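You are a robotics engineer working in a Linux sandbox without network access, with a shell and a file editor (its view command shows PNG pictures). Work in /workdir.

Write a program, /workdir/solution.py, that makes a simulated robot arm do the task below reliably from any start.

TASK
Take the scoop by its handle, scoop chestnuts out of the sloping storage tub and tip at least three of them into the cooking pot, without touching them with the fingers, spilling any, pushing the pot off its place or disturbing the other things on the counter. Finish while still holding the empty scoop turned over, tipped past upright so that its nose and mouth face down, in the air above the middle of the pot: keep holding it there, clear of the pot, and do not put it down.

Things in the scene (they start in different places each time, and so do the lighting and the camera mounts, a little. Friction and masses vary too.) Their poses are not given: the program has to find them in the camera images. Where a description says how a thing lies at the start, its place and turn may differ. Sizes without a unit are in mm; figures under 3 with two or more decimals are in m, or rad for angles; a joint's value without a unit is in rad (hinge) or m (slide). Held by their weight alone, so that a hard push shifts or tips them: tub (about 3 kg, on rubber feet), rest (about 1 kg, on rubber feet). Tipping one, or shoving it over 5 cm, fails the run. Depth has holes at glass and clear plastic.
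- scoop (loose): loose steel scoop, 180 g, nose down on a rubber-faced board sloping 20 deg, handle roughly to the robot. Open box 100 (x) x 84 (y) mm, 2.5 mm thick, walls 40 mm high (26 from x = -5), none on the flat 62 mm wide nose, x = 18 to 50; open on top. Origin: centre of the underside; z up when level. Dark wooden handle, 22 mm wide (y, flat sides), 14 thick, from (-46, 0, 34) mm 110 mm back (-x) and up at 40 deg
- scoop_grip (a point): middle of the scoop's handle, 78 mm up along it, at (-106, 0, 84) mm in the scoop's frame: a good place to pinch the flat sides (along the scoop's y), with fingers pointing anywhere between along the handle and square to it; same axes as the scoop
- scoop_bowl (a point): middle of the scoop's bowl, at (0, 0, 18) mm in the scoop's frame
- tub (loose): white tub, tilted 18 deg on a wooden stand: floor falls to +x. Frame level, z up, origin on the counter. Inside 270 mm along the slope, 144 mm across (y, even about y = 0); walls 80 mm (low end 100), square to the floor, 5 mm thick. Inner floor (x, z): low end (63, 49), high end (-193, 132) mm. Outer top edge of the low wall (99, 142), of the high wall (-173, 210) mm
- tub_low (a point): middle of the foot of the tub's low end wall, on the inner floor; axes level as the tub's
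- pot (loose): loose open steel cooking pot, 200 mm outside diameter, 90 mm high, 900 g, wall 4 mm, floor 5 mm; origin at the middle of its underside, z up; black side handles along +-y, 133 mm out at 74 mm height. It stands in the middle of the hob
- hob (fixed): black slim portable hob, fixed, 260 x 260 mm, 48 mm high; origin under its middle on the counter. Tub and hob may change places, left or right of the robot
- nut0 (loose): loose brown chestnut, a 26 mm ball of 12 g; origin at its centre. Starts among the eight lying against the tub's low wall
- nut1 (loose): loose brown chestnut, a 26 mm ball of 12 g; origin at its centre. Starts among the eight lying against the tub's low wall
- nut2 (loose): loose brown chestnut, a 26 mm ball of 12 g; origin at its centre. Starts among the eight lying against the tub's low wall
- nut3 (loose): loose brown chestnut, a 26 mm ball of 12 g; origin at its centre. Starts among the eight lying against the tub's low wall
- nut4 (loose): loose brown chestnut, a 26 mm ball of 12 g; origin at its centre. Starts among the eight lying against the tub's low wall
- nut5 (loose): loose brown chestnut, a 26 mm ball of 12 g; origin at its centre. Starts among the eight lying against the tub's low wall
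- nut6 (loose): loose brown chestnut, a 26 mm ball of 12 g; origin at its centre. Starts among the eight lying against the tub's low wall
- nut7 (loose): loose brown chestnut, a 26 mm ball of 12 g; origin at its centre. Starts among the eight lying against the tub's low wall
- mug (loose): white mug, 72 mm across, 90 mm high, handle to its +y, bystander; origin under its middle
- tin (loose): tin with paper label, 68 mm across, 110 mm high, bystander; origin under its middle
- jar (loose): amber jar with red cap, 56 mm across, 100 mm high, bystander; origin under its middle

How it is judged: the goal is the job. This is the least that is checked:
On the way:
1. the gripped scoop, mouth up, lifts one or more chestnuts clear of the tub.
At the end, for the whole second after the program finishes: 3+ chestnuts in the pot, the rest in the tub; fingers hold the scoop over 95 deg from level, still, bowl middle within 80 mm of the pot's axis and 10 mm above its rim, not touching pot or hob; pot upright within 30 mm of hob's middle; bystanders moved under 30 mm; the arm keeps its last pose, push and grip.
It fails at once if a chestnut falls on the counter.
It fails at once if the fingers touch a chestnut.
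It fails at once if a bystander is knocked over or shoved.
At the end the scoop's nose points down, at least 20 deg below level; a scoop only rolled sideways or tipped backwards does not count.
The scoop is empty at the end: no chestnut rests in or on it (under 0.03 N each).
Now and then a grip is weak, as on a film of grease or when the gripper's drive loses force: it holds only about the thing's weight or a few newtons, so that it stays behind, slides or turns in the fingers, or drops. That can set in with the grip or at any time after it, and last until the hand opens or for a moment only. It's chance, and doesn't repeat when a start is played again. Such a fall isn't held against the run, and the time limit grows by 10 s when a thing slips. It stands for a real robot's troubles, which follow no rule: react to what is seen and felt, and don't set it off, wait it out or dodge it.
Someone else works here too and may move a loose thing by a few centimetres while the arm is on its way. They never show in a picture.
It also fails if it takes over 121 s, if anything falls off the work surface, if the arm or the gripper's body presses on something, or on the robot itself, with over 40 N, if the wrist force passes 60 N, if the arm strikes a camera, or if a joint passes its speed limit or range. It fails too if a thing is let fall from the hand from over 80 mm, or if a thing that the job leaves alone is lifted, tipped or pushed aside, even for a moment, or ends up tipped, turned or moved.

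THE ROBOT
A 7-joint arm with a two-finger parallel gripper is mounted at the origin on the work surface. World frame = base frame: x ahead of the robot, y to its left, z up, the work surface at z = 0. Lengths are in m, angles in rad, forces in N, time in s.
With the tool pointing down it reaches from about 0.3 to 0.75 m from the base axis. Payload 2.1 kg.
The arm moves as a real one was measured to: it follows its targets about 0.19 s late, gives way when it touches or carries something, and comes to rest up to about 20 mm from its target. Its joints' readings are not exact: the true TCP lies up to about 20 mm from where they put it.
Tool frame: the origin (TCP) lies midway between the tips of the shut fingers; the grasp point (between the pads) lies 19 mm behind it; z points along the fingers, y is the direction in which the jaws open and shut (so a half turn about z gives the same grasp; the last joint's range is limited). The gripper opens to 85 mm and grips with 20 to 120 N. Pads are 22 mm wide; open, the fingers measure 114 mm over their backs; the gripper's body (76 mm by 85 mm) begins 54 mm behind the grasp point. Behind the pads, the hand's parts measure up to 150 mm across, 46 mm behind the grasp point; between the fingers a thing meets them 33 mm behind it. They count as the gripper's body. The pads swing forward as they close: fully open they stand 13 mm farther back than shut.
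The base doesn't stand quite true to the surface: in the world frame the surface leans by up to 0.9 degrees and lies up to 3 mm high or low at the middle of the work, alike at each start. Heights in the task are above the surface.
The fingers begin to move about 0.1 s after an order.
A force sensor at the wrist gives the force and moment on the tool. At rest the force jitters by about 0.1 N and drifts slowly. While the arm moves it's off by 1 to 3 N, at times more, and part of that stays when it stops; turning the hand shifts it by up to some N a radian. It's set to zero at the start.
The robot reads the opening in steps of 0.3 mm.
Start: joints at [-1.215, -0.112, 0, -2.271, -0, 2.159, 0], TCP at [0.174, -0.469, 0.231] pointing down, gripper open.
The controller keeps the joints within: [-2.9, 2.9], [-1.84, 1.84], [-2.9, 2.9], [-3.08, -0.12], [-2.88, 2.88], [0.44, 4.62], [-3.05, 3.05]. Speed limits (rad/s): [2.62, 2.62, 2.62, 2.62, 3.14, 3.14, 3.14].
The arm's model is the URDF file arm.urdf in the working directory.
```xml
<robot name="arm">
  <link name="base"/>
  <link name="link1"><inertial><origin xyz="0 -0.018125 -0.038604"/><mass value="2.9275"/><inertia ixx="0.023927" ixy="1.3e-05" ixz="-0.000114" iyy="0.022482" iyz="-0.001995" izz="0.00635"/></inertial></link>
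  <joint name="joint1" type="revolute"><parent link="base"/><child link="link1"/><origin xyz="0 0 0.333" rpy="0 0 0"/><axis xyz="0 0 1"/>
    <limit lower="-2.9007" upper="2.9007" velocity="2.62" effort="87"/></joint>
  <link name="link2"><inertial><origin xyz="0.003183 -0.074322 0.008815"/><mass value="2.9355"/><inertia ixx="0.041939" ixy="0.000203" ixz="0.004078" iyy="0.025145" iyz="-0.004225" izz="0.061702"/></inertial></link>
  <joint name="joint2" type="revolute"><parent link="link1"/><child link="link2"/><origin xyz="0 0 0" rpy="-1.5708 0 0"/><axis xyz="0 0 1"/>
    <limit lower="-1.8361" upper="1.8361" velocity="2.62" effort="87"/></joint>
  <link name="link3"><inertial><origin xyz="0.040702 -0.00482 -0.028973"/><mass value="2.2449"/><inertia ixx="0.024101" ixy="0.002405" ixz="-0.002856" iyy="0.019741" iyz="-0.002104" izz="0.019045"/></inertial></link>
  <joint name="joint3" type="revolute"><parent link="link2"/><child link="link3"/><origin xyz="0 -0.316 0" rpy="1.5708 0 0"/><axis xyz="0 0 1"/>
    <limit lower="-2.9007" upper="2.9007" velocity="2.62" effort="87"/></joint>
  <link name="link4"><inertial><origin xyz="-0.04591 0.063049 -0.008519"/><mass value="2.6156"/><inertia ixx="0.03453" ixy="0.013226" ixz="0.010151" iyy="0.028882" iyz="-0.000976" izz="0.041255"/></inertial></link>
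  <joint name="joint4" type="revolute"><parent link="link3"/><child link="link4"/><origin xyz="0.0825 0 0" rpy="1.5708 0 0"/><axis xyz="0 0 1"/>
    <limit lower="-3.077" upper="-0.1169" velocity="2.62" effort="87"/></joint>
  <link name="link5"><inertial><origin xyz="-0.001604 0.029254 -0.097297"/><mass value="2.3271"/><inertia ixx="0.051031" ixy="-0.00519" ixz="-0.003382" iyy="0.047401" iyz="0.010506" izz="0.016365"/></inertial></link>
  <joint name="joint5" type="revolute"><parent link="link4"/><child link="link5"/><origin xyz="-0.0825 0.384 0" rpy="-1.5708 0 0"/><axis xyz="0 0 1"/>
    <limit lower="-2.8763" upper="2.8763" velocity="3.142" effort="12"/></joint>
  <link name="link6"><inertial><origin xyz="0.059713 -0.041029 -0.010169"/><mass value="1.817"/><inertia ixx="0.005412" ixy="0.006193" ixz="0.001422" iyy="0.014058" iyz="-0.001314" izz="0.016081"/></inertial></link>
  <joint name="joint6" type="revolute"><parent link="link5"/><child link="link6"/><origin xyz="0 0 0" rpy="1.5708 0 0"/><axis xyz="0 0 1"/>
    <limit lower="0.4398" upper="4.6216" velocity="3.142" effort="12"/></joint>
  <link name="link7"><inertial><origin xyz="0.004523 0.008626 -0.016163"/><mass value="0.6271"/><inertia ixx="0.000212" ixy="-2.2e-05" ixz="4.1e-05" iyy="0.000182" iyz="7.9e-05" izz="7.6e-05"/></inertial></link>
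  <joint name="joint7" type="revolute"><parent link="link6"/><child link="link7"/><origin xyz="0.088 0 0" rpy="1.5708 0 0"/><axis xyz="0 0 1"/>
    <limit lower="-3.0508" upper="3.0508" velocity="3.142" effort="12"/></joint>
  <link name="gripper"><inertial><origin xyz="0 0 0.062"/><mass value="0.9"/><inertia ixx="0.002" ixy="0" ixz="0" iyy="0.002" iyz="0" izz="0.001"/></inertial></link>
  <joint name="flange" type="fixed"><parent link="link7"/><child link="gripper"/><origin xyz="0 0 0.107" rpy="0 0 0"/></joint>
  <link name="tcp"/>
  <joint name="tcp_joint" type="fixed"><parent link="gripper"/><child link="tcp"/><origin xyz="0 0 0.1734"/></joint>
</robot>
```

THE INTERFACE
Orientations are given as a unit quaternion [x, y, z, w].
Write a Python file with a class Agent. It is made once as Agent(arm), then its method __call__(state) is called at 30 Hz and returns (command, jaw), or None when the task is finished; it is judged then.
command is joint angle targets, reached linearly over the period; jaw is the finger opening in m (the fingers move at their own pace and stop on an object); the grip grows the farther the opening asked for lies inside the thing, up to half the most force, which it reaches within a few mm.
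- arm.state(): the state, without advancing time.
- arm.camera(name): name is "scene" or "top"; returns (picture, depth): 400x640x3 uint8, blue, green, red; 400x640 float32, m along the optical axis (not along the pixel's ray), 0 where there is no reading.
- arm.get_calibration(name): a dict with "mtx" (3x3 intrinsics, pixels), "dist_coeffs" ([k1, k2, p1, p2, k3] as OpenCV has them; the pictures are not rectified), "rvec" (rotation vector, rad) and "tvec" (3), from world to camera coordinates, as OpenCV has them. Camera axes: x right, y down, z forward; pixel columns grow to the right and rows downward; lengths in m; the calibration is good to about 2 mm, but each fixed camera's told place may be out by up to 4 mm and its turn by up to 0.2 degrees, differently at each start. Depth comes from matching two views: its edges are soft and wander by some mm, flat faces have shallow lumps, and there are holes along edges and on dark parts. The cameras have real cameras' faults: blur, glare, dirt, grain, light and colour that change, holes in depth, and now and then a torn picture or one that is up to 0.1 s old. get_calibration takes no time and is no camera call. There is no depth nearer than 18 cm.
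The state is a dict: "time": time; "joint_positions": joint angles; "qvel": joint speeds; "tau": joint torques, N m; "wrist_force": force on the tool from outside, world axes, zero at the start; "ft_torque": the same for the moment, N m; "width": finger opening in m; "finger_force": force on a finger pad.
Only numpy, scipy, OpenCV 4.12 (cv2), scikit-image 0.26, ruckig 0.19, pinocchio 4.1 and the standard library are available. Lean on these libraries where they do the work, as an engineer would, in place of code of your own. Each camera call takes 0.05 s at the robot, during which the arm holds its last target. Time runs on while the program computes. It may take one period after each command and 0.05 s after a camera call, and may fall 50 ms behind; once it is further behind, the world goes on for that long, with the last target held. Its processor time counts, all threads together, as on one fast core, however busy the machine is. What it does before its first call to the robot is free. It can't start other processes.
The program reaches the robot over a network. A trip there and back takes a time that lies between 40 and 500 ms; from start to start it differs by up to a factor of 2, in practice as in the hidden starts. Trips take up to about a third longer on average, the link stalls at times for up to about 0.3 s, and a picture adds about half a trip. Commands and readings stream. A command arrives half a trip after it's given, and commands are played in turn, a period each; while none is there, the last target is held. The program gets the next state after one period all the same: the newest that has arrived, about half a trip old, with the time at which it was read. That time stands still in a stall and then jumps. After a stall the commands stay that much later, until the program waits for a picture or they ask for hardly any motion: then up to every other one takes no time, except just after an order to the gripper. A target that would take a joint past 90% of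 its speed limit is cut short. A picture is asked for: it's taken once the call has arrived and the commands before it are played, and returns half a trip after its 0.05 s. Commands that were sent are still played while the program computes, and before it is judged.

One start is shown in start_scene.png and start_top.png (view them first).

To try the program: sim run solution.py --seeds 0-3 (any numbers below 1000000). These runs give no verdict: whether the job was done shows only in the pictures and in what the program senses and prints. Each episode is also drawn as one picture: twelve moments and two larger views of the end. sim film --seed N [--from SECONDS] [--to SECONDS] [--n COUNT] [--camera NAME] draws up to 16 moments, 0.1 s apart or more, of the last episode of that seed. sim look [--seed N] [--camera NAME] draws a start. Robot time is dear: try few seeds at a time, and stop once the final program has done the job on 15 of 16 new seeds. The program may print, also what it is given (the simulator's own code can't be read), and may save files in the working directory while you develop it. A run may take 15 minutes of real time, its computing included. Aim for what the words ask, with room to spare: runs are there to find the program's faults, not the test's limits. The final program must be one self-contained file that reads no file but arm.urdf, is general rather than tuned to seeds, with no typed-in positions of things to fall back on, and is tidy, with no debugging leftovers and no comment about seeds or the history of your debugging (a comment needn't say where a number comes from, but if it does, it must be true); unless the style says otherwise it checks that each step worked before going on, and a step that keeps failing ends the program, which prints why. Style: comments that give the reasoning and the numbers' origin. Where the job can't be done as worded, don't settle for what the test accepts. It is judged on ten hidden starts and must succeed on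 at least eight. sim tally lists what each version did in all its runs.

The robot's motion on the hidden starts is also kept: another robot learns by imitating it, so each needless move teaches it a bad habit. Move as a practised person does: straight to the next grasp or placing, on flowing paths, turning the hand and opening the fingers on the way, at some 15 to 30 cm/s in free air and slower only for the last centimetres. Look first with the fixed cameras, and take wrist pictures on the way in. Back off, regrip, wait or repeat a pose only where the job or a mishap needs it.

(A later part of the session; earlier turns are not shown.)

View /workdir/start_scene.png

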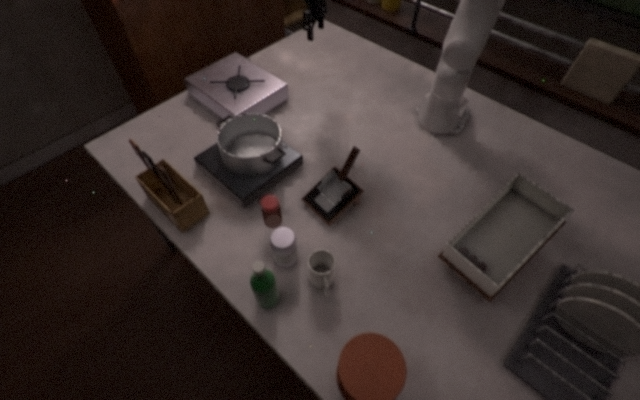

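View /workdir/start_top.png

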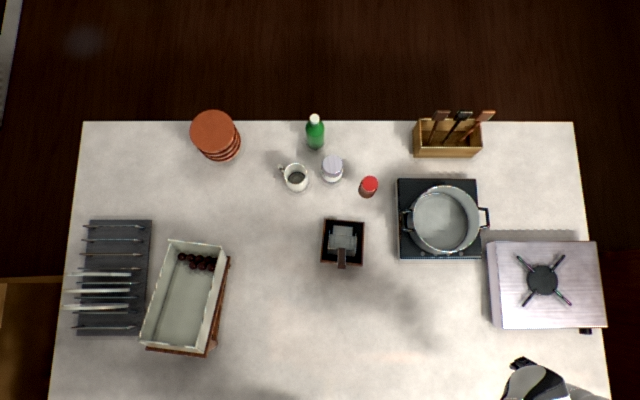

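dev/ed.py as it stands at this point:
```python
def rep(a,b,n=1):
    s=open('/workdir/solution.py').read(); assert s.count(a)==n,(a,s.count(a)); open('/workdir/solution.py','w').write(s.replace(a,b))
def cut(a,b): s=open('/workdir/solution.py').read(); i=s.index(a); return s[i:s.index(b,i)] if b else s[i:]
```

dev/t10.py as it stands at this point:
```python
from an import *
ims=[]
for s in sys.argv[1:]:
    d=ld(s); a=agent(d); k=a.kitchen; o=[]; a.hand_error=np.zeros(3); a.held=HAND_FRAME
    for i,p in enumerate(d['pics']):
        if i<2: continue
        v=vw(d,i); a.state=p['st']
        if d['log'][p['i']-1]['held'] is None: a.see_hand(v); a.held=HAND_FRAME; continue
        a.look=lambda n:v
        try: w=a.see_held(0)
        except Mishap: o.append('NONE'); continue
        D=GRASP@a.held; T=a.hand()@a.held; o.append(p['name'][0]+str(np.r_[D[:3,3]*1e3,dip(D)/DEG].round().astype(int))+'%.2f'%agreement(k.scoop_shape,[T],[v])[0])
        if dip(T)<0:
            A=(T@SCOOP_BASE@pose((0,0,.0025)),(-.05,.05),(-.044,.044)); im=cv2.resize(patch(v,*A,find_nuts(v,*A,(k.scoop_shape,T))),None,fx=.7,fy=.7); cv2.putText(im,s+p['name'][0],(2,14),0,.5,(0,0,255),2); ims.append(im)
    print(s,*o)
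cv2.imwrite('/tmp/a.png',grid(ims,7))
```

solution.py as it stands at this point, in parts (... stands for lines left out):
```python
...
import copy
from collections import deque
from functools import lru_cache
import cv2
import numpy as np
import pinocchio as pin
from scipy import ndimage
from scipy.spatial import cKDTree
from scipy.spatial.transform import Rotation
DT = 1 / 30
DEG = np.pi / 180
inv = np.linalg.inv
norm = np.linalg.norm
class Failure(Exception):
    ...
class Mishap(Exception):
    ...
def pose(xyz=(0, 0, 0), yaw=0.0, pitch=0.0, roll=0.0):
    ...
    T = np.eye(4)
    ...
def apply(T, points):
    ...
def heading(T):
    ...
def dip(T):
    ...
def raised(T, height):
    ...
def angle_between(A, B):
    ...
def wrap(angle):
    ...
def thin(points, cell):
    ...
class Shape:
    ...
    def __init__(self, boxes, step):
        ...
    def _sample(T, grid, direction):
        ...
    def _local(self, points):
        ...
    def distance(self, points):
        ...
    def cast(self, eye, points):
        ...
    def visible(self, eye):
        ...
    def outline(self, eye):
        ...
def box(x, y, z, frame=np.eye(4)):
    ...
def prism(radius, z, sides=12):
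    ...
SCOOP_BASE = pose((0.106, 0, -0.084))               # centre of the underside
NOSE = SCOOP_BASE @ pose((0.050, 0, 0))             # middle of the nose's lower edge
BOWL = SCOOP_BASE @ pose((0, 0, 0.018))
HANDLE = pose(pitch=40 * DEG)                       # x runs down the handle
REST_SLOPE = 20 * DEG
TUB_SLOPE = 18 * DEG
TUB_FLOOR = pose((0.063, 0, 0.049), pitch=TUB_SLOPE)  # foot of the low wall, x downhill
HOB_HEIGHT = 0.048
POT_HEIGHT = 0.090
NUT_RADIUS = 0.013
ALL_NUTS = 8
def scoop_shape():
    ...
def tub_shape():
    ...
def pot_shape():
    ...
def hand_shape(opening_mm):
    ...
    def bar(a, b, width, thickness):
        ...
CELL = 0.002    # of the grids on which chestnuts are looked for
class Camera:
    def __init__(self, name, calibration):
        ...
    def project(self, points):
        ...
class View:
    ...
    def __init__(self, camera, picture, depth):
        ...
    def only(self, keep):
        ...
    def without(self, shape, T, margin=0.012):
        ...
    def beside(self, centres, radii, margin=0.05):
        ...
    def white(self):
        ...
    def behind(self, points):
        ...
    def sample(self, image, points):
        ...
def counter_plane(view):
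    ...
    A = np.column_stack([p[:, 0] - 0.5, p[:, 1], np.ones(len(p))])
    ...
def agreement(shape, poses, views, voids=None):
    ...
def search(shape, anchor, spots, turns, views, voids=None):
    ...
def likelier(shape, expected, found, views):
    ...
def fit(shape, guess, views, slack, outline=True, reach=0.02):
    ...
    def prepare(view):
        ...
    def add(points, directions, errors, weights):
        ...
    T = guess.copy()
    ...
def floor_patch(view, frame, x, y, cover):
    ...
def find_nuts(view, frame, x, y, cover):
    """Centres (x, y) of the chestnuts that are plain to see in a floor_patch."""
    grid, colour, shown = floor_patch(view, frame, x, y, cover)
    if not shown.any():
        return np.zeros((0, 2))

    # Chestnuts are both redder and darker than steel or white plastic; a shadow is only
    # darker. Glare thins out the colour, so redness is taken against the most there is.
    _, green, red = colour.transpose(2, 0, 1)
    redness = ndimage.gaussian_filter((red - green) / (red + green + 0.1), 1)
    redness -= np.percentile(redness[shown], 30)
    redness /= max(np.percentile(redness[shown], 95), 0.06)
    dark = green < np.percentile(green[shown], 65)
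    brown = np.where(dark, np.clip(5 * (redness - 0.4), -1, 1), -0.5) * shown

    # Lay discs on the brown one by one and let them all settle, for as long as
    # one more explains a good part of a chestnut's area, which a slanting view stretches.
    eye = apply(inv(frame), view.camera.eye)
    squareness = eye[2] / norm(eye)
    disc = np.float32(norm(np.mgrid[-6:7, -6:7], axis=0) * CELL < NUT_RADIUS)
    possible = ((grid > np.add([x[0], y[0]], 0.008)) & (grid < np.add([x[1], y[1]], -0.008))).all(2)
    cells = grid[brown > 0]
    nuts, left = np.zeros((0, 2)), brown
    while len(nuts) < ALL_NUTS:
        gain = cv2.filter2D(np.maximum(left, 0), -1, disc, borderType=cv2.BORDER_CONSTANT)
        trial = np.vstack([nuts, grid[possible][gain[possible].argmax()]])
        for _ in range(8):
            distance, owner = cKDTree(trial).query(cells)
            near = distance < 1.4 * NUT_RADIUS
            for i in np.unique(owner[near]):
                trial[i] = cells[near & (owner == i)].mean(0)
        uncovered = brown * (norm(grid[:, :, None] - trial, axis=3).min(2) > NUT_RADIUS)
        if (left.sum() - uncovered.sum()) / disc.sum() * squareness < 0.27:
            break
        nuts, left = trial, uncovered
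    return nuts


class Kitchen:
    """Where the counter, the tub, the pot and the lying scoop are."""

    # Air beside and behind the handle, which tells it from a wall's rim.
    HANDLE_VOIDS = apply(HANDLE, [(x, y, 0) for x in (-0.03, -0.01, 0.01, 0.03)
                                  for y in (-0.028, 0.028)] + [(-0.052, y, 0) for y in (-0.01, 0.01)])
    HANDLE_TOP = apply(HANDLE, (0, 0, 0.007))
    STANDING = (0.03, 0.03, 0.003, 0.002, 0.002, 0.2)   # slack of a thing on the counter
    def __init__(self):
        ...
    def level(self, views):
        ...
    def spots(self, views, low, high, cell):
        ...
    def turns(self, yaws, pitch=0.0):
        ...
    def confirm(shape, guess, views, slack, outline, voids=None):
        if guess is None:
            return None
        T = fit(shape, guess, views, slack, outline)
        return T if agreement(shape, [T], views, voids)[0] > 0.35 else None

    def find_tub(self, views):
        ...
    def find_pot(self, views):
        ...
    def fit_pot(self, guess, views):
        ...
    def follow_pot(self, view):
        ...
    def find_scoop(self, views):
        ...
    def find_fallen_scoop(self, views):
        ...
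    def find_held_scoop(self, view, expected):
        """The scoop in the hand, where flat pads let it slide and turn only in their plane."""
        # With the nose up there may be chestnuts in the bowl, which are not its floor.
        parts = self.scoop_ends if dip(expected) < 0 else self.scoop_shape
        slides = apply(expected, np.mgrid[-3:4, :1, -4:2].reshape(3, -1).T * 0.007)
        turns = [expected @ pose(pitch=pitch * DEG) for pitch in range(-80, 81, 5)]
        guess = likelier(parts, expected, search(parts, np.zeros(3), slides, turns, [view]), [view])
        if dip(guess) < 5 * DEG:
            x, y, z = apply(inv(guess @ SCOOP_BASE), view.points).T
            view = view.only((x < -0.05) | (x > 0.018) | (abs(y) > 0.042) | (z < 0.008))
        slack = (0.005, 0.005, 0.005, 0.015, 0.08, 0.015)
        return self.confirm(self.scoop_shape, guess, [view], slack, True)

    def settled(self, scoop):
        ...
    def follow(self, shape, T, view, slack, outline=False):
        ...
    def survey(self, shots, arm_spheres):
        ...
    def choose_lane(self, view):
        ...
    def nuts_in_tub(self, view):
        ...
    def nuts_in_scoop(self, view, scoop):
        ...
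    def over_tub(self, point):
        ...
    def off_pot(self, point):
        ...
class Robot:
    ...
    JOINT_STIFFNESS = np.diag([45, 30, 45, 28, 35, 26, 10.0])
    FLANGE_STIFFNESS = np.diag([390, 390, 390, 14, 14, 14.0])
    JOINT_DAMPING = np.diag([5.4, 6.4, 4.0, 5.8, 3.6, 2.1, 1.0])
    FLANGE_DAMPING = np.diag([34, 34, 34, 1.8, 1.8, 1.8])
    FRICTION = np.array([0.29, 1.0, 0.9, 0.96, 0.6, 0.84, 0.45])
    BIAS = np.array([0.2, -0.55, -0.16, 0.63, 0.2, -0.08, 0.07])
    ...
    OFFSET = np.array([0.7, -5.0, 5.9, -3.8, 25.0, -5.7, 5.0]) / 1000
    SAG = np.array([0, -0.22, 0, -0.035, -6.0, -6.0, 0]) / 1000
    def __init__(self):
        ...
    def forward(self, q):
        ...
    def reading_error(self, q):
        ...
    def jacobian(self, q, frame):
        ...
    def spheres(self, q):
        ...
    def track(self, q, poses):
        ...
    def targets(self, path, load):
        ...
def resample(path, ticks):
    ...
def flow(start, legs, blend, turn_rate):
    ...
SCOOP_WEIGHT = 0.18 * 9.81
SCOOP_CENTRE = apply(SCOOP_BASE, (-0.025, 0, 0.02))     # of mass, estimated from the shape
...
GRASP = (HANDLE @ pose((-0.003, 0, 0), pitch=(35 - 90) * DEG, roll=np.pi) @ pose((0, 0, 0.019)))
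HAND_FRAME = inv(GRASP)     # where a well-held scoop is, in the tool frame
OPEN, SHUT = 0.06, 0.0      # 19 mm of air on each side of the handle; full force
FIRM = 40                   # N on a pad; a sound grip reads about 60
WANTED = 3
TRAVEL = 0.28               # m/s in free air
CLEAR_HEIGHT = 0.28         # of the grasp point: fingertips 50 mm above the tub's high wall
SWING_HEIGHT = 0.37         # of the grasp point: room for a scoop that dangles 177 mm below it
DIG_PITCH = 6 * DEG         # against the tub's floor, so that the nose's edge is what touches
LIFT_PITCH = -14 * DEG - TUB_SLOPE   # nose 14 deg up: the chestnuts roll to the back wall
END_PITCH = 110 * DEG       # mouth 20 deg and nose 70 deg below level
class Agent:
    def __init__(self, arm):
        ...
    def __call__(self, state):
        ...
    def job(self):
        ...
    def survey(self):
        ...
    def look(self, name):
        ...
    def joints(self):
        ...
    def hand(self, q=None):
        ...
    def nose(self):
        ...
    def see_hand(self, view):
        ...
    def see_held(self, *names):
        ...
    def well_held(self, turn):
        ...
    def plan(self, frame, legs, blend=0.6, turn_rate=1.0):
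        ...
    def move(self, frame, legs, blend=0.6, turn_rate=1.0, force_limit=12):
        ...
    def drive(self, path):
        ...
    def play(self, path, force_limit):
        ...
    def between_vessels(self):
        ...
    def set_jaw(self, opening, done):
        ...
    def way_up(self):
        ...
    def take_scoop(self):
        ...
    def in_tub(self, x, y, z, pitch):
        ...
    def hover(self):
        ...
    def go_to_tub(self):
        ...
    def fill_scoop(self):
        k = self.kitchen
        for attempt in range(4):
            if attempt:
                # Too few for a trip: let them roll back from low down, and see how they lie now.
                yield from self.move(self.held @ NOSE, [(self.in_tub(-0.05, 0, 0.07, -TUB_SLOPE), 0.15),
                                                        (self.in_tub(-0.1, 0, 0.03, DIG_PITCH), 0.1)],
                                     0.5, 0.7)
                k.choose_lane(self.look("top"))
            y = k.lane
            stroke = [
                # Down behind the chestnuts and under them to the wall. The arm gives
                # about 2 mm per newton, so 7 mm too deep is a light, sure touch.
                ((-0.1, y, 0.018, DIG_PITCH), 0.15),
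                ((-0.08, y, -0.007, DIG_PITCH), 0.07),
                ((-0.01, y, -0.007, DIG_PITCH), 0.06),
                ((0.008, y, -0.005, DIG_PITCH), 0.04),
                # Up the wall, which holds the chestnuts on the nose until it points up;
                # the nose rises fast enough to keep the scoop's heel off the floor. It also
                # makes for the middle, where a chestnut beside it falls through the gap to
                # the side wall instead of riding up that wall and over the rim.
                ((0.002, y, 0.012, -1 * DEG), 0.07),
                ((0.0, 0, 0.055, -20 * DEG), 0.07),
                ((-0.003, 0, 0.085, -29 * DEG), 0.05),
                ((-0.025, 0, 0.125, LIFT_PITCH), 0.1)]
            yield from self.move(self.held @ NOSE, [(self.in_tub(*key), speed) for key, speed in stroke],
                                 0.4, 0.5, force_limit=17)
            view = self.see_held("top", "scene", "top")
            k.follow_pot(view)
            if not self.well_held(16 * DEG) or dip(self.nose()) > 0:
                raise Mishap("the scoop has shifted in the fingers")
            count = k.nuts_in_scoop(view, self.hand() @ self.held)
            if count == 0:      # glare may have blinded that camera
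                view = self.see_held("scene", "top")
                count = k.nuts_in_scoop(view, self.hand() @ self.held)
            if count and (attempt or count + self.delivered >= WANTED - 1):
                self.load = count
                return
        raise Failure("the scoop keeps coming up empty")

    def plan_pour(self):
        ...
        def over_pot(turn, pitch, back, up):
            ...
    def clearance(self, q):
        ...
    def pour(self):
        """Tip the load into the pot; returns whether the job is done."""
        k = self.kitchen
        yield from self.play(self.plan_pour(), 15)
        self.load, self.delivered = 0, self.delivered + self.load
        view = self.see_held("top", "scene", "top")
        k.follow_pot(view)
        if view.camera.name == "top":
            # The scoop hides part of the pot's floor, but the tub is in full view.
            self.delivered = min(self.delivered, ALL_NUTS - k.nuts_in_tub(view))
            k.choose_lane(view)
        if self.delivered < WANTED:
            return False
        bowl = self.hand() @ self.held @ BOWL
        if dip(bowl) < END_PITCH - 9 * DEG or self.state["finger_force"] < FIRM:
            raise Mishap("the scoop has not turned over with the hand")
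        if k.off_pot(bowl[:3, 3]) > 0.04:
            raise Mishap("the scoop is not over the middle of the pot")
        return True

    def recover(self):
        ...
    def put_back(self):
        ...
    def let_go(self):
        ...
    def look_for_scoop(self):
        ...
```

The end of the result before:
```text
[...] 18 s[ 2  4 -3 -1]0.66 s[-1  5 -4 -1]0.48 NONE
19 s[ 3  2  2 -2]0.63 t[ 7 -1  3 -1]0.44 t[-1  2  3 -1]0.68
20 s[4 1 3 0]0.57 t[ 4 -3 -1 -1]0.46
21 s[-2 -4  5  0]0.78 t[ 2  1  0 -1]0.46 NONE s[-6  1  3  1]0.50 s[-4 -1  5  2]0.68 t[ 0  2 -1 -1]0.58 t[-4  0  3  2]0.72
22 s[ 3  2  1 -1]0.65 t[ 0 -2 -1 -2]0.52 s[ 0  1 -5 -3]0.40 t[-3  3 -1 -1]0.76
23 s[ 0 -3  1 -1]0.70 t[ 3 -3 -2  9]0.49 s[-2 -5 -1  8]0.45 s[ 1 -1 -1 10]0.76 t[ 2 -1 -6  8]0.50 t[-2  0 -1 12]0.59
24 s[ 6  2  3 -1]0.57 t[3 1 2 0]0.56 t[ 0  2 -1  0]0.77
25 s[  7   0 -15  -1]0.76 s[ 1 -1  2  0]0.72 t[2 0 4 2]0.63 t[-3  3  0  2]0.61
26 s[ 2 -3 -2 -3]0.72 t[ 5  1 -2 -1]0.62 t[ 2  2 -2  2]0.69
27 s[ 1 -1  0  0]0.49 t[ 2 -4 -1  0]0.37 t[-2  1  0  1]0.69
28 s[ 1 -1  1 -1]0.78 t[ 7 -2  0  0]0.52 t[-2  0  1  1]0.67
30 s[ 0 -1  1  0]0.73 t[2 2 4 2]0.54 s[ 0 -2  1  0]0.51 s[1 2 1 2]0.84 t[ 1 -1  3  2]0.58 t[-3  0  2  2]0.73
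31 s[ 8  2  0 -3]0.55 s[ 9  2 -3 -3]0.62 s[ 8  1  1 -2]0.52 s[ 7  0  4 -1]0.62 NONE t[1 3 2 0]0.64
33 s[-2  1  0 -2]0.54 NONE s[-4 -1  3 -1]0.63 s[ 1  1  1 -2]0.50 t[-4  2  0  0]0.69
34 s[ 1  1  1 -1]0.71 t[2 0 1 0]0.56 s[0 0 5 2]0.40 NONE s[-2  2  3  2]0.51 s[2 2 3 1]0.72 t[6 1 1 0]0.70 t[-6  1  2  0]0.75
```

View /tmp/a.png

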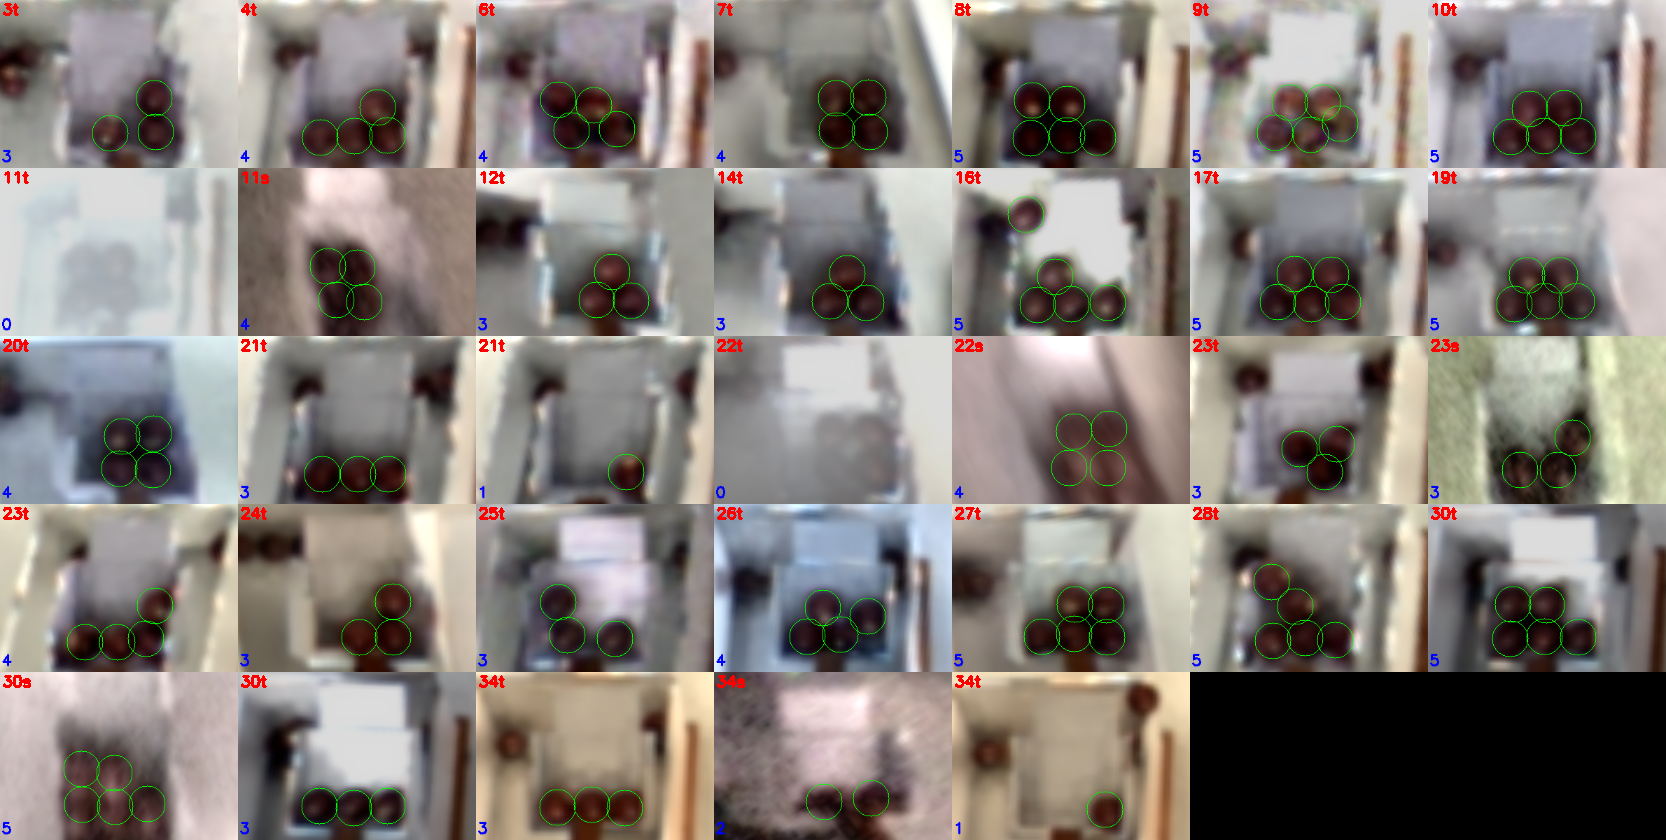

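```bash
cd /workdir/dev; export OMP_NUM_THREADS=1 OPENBLAS_NUM_THREADS=1; python - <<'E'
from ed import *
rep('''        slack = (0.005, 0.005, 0.005, 0.015, 0.08, 0.015)
        return self.confirm(self.scoop_shape, guess, [view], slack, True)
''','''        T = fit(self.scoop_shape, guess, [view], (0.005, 0.005, 0.005, 0.015, 0.08, 0.015))
        score = max(agreement(shape, [T], [view])[0] for shape in (parts, self.scoop_shape))
        return T if score > self.CONVINCING else None
''')
rep("voids)[0] > 0.35 else","voids)[0] > Kitchen.CONVINCING else")
rep('''    STANDING = (''','''    CONVINCING = 0.35                                   # least agreement with the depth
    STANDING = (''')
rep(cut('''        view = self.see_held("top", "scene", "top")
        k.follow_pot(view)
        if view.camera''',"        bowl = "),'''        done = self.delivered >= WANTED
        view = self.see_held("top", "scene", "top") if done else self.look("top")
        if view.camera.name == "top":
            # The scoop hides part of the pot's floor, but what is still in the tub shows.
            self.delivered = min(self.delivered, ALL_NUTS - k.nuts_in_tub(view))
            k.choose_lane(view)
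        if self.delivered < WANTED:
            return False
        k.follow_pot(view)
''')
E
cd ..; python dev/t10.py 5 13 15 18 31 33; sed -n '/^class Agent/,$p' solution.py
```

```text
5 s[ 4 -2  0  0]0.84 s[ 2  0 -3 -1]0.60 t[ 2 -4 -6 -3]0.34 t[-3  4 -1  1]0.66
13 s[ 2 -1  0 -2]0.60 t[ 5 -7 -1 -3]0.35 t[-5  3  1 -2]0.73
15 s[ 3  0 -1 -2]0.80 NONE t[ 1 -2 -3 -1]0.74
18 s[ 2  4 -3 -1]0.66 s[-1  5 -4 -1]0.48 NONE
31 s[ 8  2  0 -3]0.55 s[ 9  2 -3 -3]0.62 s[ 8  1  1 -2]0.52 s[ 7  0  4 -1]0.62 NONE t[1 3 2 0]0.64
33 s[-2  1  0 -2]0.54 NONE s[-4 -1  3 -1]0.63 s[ 1  1  1 -2]0.50 t[-4  2  0  0]0.69
class Agent:
    def __init__(self, arm):
        cv2.setNumThreads(1)
        self.arm = arm
        self.robot, self.kitchen = Robot(), Kitchen()
        self.cameras = {name: Camera(name, arm.get_calibration(name)) for name in ("top", "scene")}
        self.state = None
        self.forces = deque(maxlen=4)
        self.q = self.target = None     # where the joints should be, and the order that gets them there
        self.jaw = OPEN
        self.hand_error = np.zeros(3)   # seen TCP minus the TCP of the joint readings
        self.held = None                # the scoop's pose in the tool frame
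        self.rest = None                # the scoop's pose on its rest
        self.load = self.delivered = 0  # chestnuts in the scoop and in the pot
        self.steps = self.job()

    def __call__(self, state):
        self.state = state
        self.forces.append(state["wrist_force"])
        try:
            next(self.steps)
        except StopIteration:
            return None
        except Failure as failure:
            print("Stopped:", failure)
            return None
        return self.target, self.jaw

    def job(self):
        """The steps are generators that yield once per period."""
        self.q = self.joints()
        self.survey()
        troubled = False
        for _ in range(8):
            try:
                if troubled:
                    yield from self.recover()
                    troubled = False
                if self.held is None:
                    yield from self.take_scoop()
                if not self.load and self.delivered < WANTED:
                    yield from self.go_to_tub()
                    yield from self.fill_scoop()
                if (yield from self.pour()):
                    print(f"Done: at least {self.delivered} chestnuts tipped into the pot.")
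                    return
            except Mishap as mishap:
                print(f"At {self.state['time']:.1f} s: {mishap}.")
                troubled = True
        raise Failure("too many mishaps")

    # ---- looking

    def survey(self):
        for _ in range(3):
            shots = [(camera, *self.arm.camera(name)) for name, camera in self.cameras.items()]
            if self.kitchen.survey(shots, self.robot.spheres(self.q)):
                return
        raise Failure("the tub, the pot or the scoop is not to be seen")

    def look(self, name):
        view = View(self.cameras[name], *self.arm.camera(name))
        self.state = self.arm.state()
        self.forces.extend([self.state["wrist_force"]] * self.forces.maxlen)
        return view

    def joints(self):
        read = np.array(self.state["joint_positions"])
        return read + self.robot.reading_error(read)

    def hand(self, q=None):
        """The TCP's pose as the cameras would see it, by default at the latest reading."""
        return pose(self.hand_error) @ self.robot.forward(self.joints() if q is None else q)

    def nose(self):
        return self.hand(self.q) @ self.held @ NOSE

    def see_hand(self, view):
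        """Measure where the hand is. Returns the view without it, or None if it is not seen."""
        shape, told = hand_shape(round(1000 * self.state["width"])), self.hand()
        u, v, _ = view.camera.project(apply(told, (0, 0, -0.17)))
        if not (0 < u < 640 and 0 < v < 400):       # the fingers alone are too thin to fit
            return None
        along = apply(inv(told), view.points)[:, 2]
        near = view.only((along > -0.235) & (along < -0.035))   # neither forearm nor handle
        shifts = np.mgrid[-3:4, -3:4, -3:4].reshape(3, -1).T * 0.006
        guess = search(shape, np.zeros(3), told[:3, 3] + shifts, [told], [view])
        seen = fit(shape, guess, [near], [0.02] * 3 + [0.004] * 3)
        error = self.hand_error + seen[:3, 3] - told[:3, 3]
        if norm(error) > 0.035 or agreement(shape, [seen], [view])[0] < 0.13:
            return None
        self.hand_error = error
        return view.without(shape, seen)

    def see_held(self, *names):
        """Measure how the scoop sits in the hand, with the first of the cameras that shows it."""
        for name in names:
            view = self.look(name)
            if self.state["width"] < 0.01:
                raise Mishap("the scoop has left the fingers")
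            view = self.see_hand(view) or view
            seen = self.kitchen.find_held_scoop(view, self.hand() @ self.held)
            if seen is not None:
                self.held = inv(self.hand()) @ seen
                return view.without(self.kitchen.scoop_shape, seen)
        raise Mishap("the scoop is not to be seen in the hand")

    def well_held(self, turn):
        """Whether the grip is firm, on the handle, and has turned by less than an angle."""
        along, _, across = apply(inv(self.held @ HANDLE), (0, 0, -0.019))
        return (self.state["finger_force"] > FIRM and abs(along) < 0.027 and abs(across) < 0.014
                and angle_between(self.held, HAND_FRAME) < turn)

    # ---- moving

    def plan(self, frame, legs, blend=0.6, turn_rate=1.0):
        """Joint path that takes a frame fixed in the hand through legs of (pose, speed)."""
        poses = flow(self.hand(self.q) @ frame, legs, blend, turn_rate)
        return self.robot.track(self.q, pose(-self.hand_error) @ poses @ inv(frame))

    def move(self, frame, legs, blend=0.6, turn_rate=1.0, force_limit=12):
        path = self.plan(frame, legs, blend, turn_rate)
        if path is None:
            raise Failure("the next move is out of the arm's reach")
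        yield from self.play(path, force_limit)

    def drive(self, path):
        # Three periods more at the end: a picture taken next may be 0.1 s old.
        path = np.pad(path, ((0, 3), (0, 0)), "edge")
        centre = None if self.held is None else apply(self.held, SCOOP_CENTRE)
        for self.q, self.target in zip(path, self.robot.targets(path, centre)):
            yield

    def play(self, path, force_limit):
        """Follow a joint path, watching the wrist force and the grip."""
        calm = np.mean(self.forces, axis=0)
        was_firm = self.held is not None and self.state["finger_force"] > FIRM
        weak_periods = 0
        for tick, _ in enumerate(self.drive(path)):
            yield
            if norm(np.mean(self.forces, axis=0) - calm) > force_limit:
                # The touch is up to half a second old: go back to before it.
                ticks = tick - 10 * (1 - np.cos(np.linspace(0, np.pi, 30)))
                yield from self.drive(resample(path, ticks))
                raise Mishap("the hand met something")
            lost = self.held is not None and self.state["width"] < 0.01
            weak_periods += was_firm and self.state["finger_force"] < FIRM
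            # After a short lapse, a load is better off over the pot than over the counter.
            if lost or weak_periods > (8 if weak_periods and self.between_vessels() else 0):
                yield from self.drive(resample(path, tick + np.cumsum(np.linspace(0.9, 0, 9))))
                raise Mishap("the scoop has left the fingers" if lost else "the grip went weak")

    def between_vessels(self):
        nose = self.nose()[:3, 3]
        return self.load and not self.kitchen.over_tub(nose) and self.kitchen.off_pot(nose) > 0.085

    def set_jaw(self, opening, done):
        """Move the fingers and wait, at most 1.5 s, until done(state)."""
        self.jaw = opening
        for _ in range(45):
            yield
            if done(self.state):
                return True
        return False

    def way_up(self):
        """Legs for HAND_FRAME that lift the hand clear and, after a pour, turn it back."""
        T = raised(self.hand(self.q) @ HAND_FRAME, CLEAR_HEIGHT if self.held is None else SWING_HEIGHT)
        legs = [(T, 0.2)]
        if dip(T) > 50 * DEG:
            outward = np.arctan2(T[1, 3], T[0, 3])
            legs.append((pose(T[:3, 3], outward + 0.5 * wrap(heading(T) - outward), 30 * DEG), 0.2))
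        return legs

    # ---- steps

    def take_scoop(self):
        k = self.kitchen
        above = GRASP @ pose((0, 0, -0.075)) @ HAND_FRAME   # fingertips 25 mm over the handle's end
        start, ready = self.hand(self.q) @ HAND_FRAME, k.scoop @ above
        legs = []
        if norm((ready - start)[:2, 3]) > 0.12:
            if dip(start) > 50 * DEG:
                legs = self.way_up()
                start = legs[-1][0]
            for share in (0.25, 0.85):
                T = pin.SE3.Interpolate(pin.SE3(start), pin.SE3(ready), share).homogeneous
                T[:3, 3] = (1 - share) * start[:3, 3] + share * ready[:3, 3]
                legs.append((raised(T, CLEAR_HEIGHT), TRAVEL))
        yield from self.move(HAND_FRAME, legs + [(ready, 0.2)])

        # One picture with both the hand and the handle in it; the scoop may have been moved.
        for _ in range(3):
            view = self.see_hand(self.look("scene"))
            scoop = view and k.settled(k.follow(k.scoop_shape, k.scoop, view, [0.005] * 3 + [0.02] * 3, True))
            if scoop is not None:
                break
        else:
            raise Mishap("the hand and the scoop are not where they should be")
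        k.scoop = scoop
        if self.rest is None:
            self.rest = scoop
        aside = norm((scoop @ above - ready)[:3, 3] - self.hand_error) > 0.02
        legs = [(scoop @ above, 0.15)] if aside else []
        yield from self.move(HAND_FRAME, legs + [(scoop, 0.12)], 0.5, force_limit=7)
        firm = yield from self.set_jaw(SHUT, lambda state: state["finger_force"] > FIRM)
        if not firm or abs(self.state["width"] - 0.022) > 0.004:
            raise Mishap("the fingers have no firm hold of the handle")
        self.held = HAND_FRAME

    def in_tub(self, x, y, z, pitch):
        """A pose of the nose against the tub's floor (z = 0) and low wall (x = 0)."""
        return self.kitchen.tub @ TUB_FLOOR @ pose((x, y, z), pitch=pitch)

    def hover(self):
        """Nose 25 mm above the side walls, where the camera still sees it."""
        return self.in_tub(-0.11, 0, 0.105, DIG_PITCH)

    def go_to_tub(self):
        k = self.kitchen
        frame, start, hover = self.held @ NOSE, self.nose(), self.hover()
        legs = []
        if not k.over_tub(start[:3, 3]):
            # An arc high enough for a scoop that has sagged in the fingers to clear the wall.
            height = hover[2, 3] + 0.045
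            legs = [(raised(start, height), 0.22)]
            if dip(start) > 60 * DEG:
                legs = [(T @ GRASP @ frame, speed) for T, speed in self.way_up()]
            toward = (start - hover)[:3, 3] * (1, 1, 0)
            legs.append((raised(pose(0.02 * toward / norm(toward)) @ hover, height), TRAVEL))
        yield from self.move(frame, legs + [(hover, 0.2)], 0.7)
        for _ in range(3):
            view = self.see_held("scene", "top", "scene")
            tub = k.follow(k.tub_shape, k.tub, view, k.STANDING)
            if tub is not None:
                break
        else:
            raise Failure("the tub is no longer to be seen")
        k.tub = tub
        # Turned farther than this, the hand would come down on the tub's high wall.
        if not self.well_held(14 * DEG):
            raise Mishap("the scoop has shifted in the fingers")

    def fill_scoop(self):
        k = self.kitchen
        for attempt in range(4):
            if attempt:
                # Too few for a trip: let them roll back from low down, and see how they lie now.
                yield from self.move(self.held @ NOSE, [(self.in_tub(-0.05, 0, 0.07, -TUB_SLOPE), 0.15),
                                                        (self.in_tub(-0.1, 0, 0.03, DIG_PITCH), 0.1)],
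                                     0.5, 0.7)
                k.choose_lane(self.look("top"))
            y = k.lane
            stroke = [
                # Down behind the chestnuts and under them to the wall. The arm gives
                # about 2 mm per newton, so 7 mm too deep is a light, sure touch.
                ((-0.1, y, 0.018, DIG_PITCH), 0.15),
                ((-0.08, y, -0.007, DIG_PITCH), 0.07),
                ((-0.01, y, -0.007, DIG_PITCH), 0.06),
                ((0.008, y, -0.005, DIG_PITCH), 0.04),
                # Up the wall, which holds the chestnuts on the nose until it points up;
                # the nose rises fast enough to keep the scoop's heel off the floor. It also
                # makes for the middle, where a chestnut beside it falls through the gap to
                # the side wall instead of riding up that wall and over the rim.
                ((0.002, y, 0.012, -1 * DEG), 0.07),
                ((0.0, 0, 0.055, -20 * DEG), 0.07),
                ((-0.003, 0, 0.085, -29 * DEG), 0.05),
                ((-0.025, 0, 0.125, LIFT_PITCH), 0.1)]
            yield from self.move(self.held @ NOSE, [(self.in_tub(*key), speed) for key, speed in stroke],
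                                 0.4, 0.5, force_limit=17)
            view = self.see_held("top", "scene", "top")
            k.follow_pot(view)
            if not self.well_held(16 * DEG) or dip(self.nose()) > 0:
                raise Mishap("the scoop has shifted in the fingers")
            count = k.nuts_in_scoop(view, self.hand() @ self.held)
            if count == 0:      # glare may have blinded that camera
                view = self.see_held("scene", "top")
                count = k.nuts_in_scoop(view, self.hand() @ self.held)
            if count and (attempt or count + self.delivered >= WANTED - 1):
                self.load = count
                return
        raise Failure("the scoop keeps coming up empty")

    def plan_pour(self):
        """Carry the scoop over the pot and turn it over about its nose, in one move.

        Tipped in one plane, the wrist would swing 0.7 m, which is more than the arm
        has in hand. So the nose also turns on, the way the scoop was carried, and the
        wrist goes round the pot on the robot's side.
        """
        k = self.kitchen
        start, rim = self.nose(), apply(k.pot, (0, 0, POT_HEIGHT))
        outward = np.arctan2(rim[1], rim[0])
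        side = np.sign(outward - np.arctan2(k.tub[1, 3], k.tub[0, 3]))

        def over_pot(turn, pitch, back, up):
            return pose(rim, yaw=outward + side * turn * DEG) @ pose((-back, 0, up), pitch=pitch)

        for tilt, first, last, lift in ((22, 55, 115, 0), (14, 55, 130, 0), (14, 70, 130, 0.03),
                                        (14, 40, 145, 0.03), (10, 55, 100, 0.06), (10, 55, 130, 0.09)):
            # Nose over the middle and never below the rim; at the end, the bowl over the middle.
            legs = [(over_pot(first, -5 * DEG, 0.02, 0.035), 0.15),
                    (over_pot(first + 15, 35 * DEG, 0.015, 0.022), 0.1),
                    (over_pot(last, END_PITCH, 0.034, 0.045 + lift), 0.1)]
            if self.load + self.delivered < WANTED:     # only empty it: there are more to fetch
                legs[-1] = (over_pot(first + 15, 45 * DEG, 0.015, 0.035), 0.04)
            if k.off_pot(start[:3, 3]) < 0.1:
                legs = [leg for leg in legs[:-1] if dip(leg[0]) > dip(start)] + legs[-1:]
            elif self.load:
                nose_up = pose(start[:3, 3], heading(start), LIFT_PITCH + TUB_SLOPE)
                legs = [(raised(nose_up, rim[2] + 0.11), 0.18),
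                        (over_pot(first - 5, -tilt * DEG, 0.05, 0.1), 0.25)] + legs
            else:
                legs = [(raised(start, rim[2] + 0.08), 0.22),
                        (over_pot(first, 30 * DEG, 0.02, 0.07), TRAVEL)] + legs[-1:]
            path = self.plan(self.held @ NOSE, legs, 0.7, 0.8)
            if path is not None and min(self.clearance(q) for q in path[:len(path) // 3:-8]) > 0.02:
                return path
        raise Failure("there is no free way to turn the scoop over the pot")

    def clearance(self, q):
        """Least distance of the wrist from the things on the counter."""
        centres, radii = self.robot.spheres(q)
        # The fifth nearest point, so that stray depth readings do not count.
        return (self.kitchen.things.query(centres[2:9], [5])[0][:, 0] - radii[2:9]).min()

    def pour(self):
        """Tip the load into the pot; returns whether the job is done."""
        k = self.kitchen
        yield from self.play(self.plan_pour(), 15)
        self.load, self.delivered = 0, self.delivered + self.load
        done = self.delivered >= WANTED
        view = self.see_held("top", "scene", "top") if done else self.look("top")
        if view.camera.name == "top":
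            # The scoop hides part of the pot's floor, but what is still in the tub shows.
            self.delivered = min(self.delivered, ALL_NUTS - k.nuts_in_tub(view))
            k.choose_lane(view)
        if self.delivered < WANTED:
            return False
        k.follow_pot(view)
        bowl = self.hand() @ self.held @ BOWL
        if dip(bowl) < END_PITCH - 9 * DEG or self.state["finger_force"] < FIRM:
            raise Mishap("the scoop has not turned over with the hand")
        if k.off_pot(bowl[:3, 3]) > 0.04:
            raise Mishap("the scoop is not over the middle of the pot")
        return True

    def recover(self):
        """Take stock after a mishap: end with the scoop held well, or lying where it is known."""
        k = self.kitchen
        if self.held is None or self.state["width"] < 0.01:
            yield from self.look_for_scoop()
            return
        self.see_held("scene", "top", "scene")
        nose = self.nose()
        at_pot = k.off_pot(nose[:3, 3]) < 0.1
        if dip(nose) > 15 * DEG:    # whatever was in the scoop has rolled out
            self.load, self.delivered = 0, self.delivered + (self.load if at_pot else 0)
        if self.load and not k.over_tub(nose[:3, 3]):
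            return
        if self.well_held((25 if self.delivered >= WANTED else 13) * DEG):
            return
        if k.over_tub(nose[:3, 3]) and dip(nose) < 15 * DEG:
            self.load = 0
            yield from self.move(self.held @ NOSE, [(self.hover(), 0.1)], turn_rate=0.4)
        yield from self.put_back()

    def put_back(self):
        """Lay the scoop on its rest and let go, for a fresh grip."""
        flat = self.rest @ NOSE
        if norm((self.hand(self.q) - self.rest)[:2, 3]) > 0.08:
            sag = np.clip(dip(GRASP @ self.held), -15 * DEG, 20 * DEG)
            over = pose(self.rest[:3, 3] + (0, 0, 0.1), heading(self.rest), REST_SLOPE - sag)
            yield from self.move(HAND_FRAME, self.way_up() + [(raised(over, SWING_HEIGHT), TRAVEL),
                                                              (over, 0.2)])
            self.see_held("scene", "top", "scene")
        nose = self.nose()
        if norm((nose - flat)[:3, 3]) > 0.01 or angle_between(nose, flat) > 6 * DEG:
            # Nose first, then down about the nose: right for a tight and for a loose grip.
            steep = flat @ pose(pitch=max(dip(nose) - REST_SLOPE, 0))
            legs = [(pose((0, 0, 0.015)) @ steep, 0.15), (steep, 0.06), (flat, 0.06)]
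            yield from self.move(self.held @ NOSE, legs, 0.4, 0.6, force_limit=17)
        self.held, self.kitchen.scoop = None, self.rest
        yield from self.let_go()

    def let_go(self):
        yield from self.set_jaw(OPEN, lambda state: state["width"] > 0.035)

    def look_for_scoop(self):
        k = self.kitchen
        if self.held is not None and k.off_pot(self.nose()[:3, 3]) < 0.1:
            self.delivered += self.load
        self.held, self.load = None, 0
        yield from self.let_go()
        for draw_back in (0, 0.1, 0.1):
            *legs, (T, speed) = self.way_up()
            T = pose((-draw_back / 2, 0, draw_back)) @ T
            if norm(T - self.hand(self.q) @ HAND_FRAME) > 0.03:
                yield from self.move(HAND_FRAME, legs + [(T, speed)])
            for name in ("scene", "top"):
                scoop = k.find_fallen_scoop([self.look(name).beside(*self.robot.spheres(self.q), 0.01)])
                if scoop is not None:
                    k.scoop = scoop
                    return
        raise Failure("the scoop is not to be seen lying mouth up")
```

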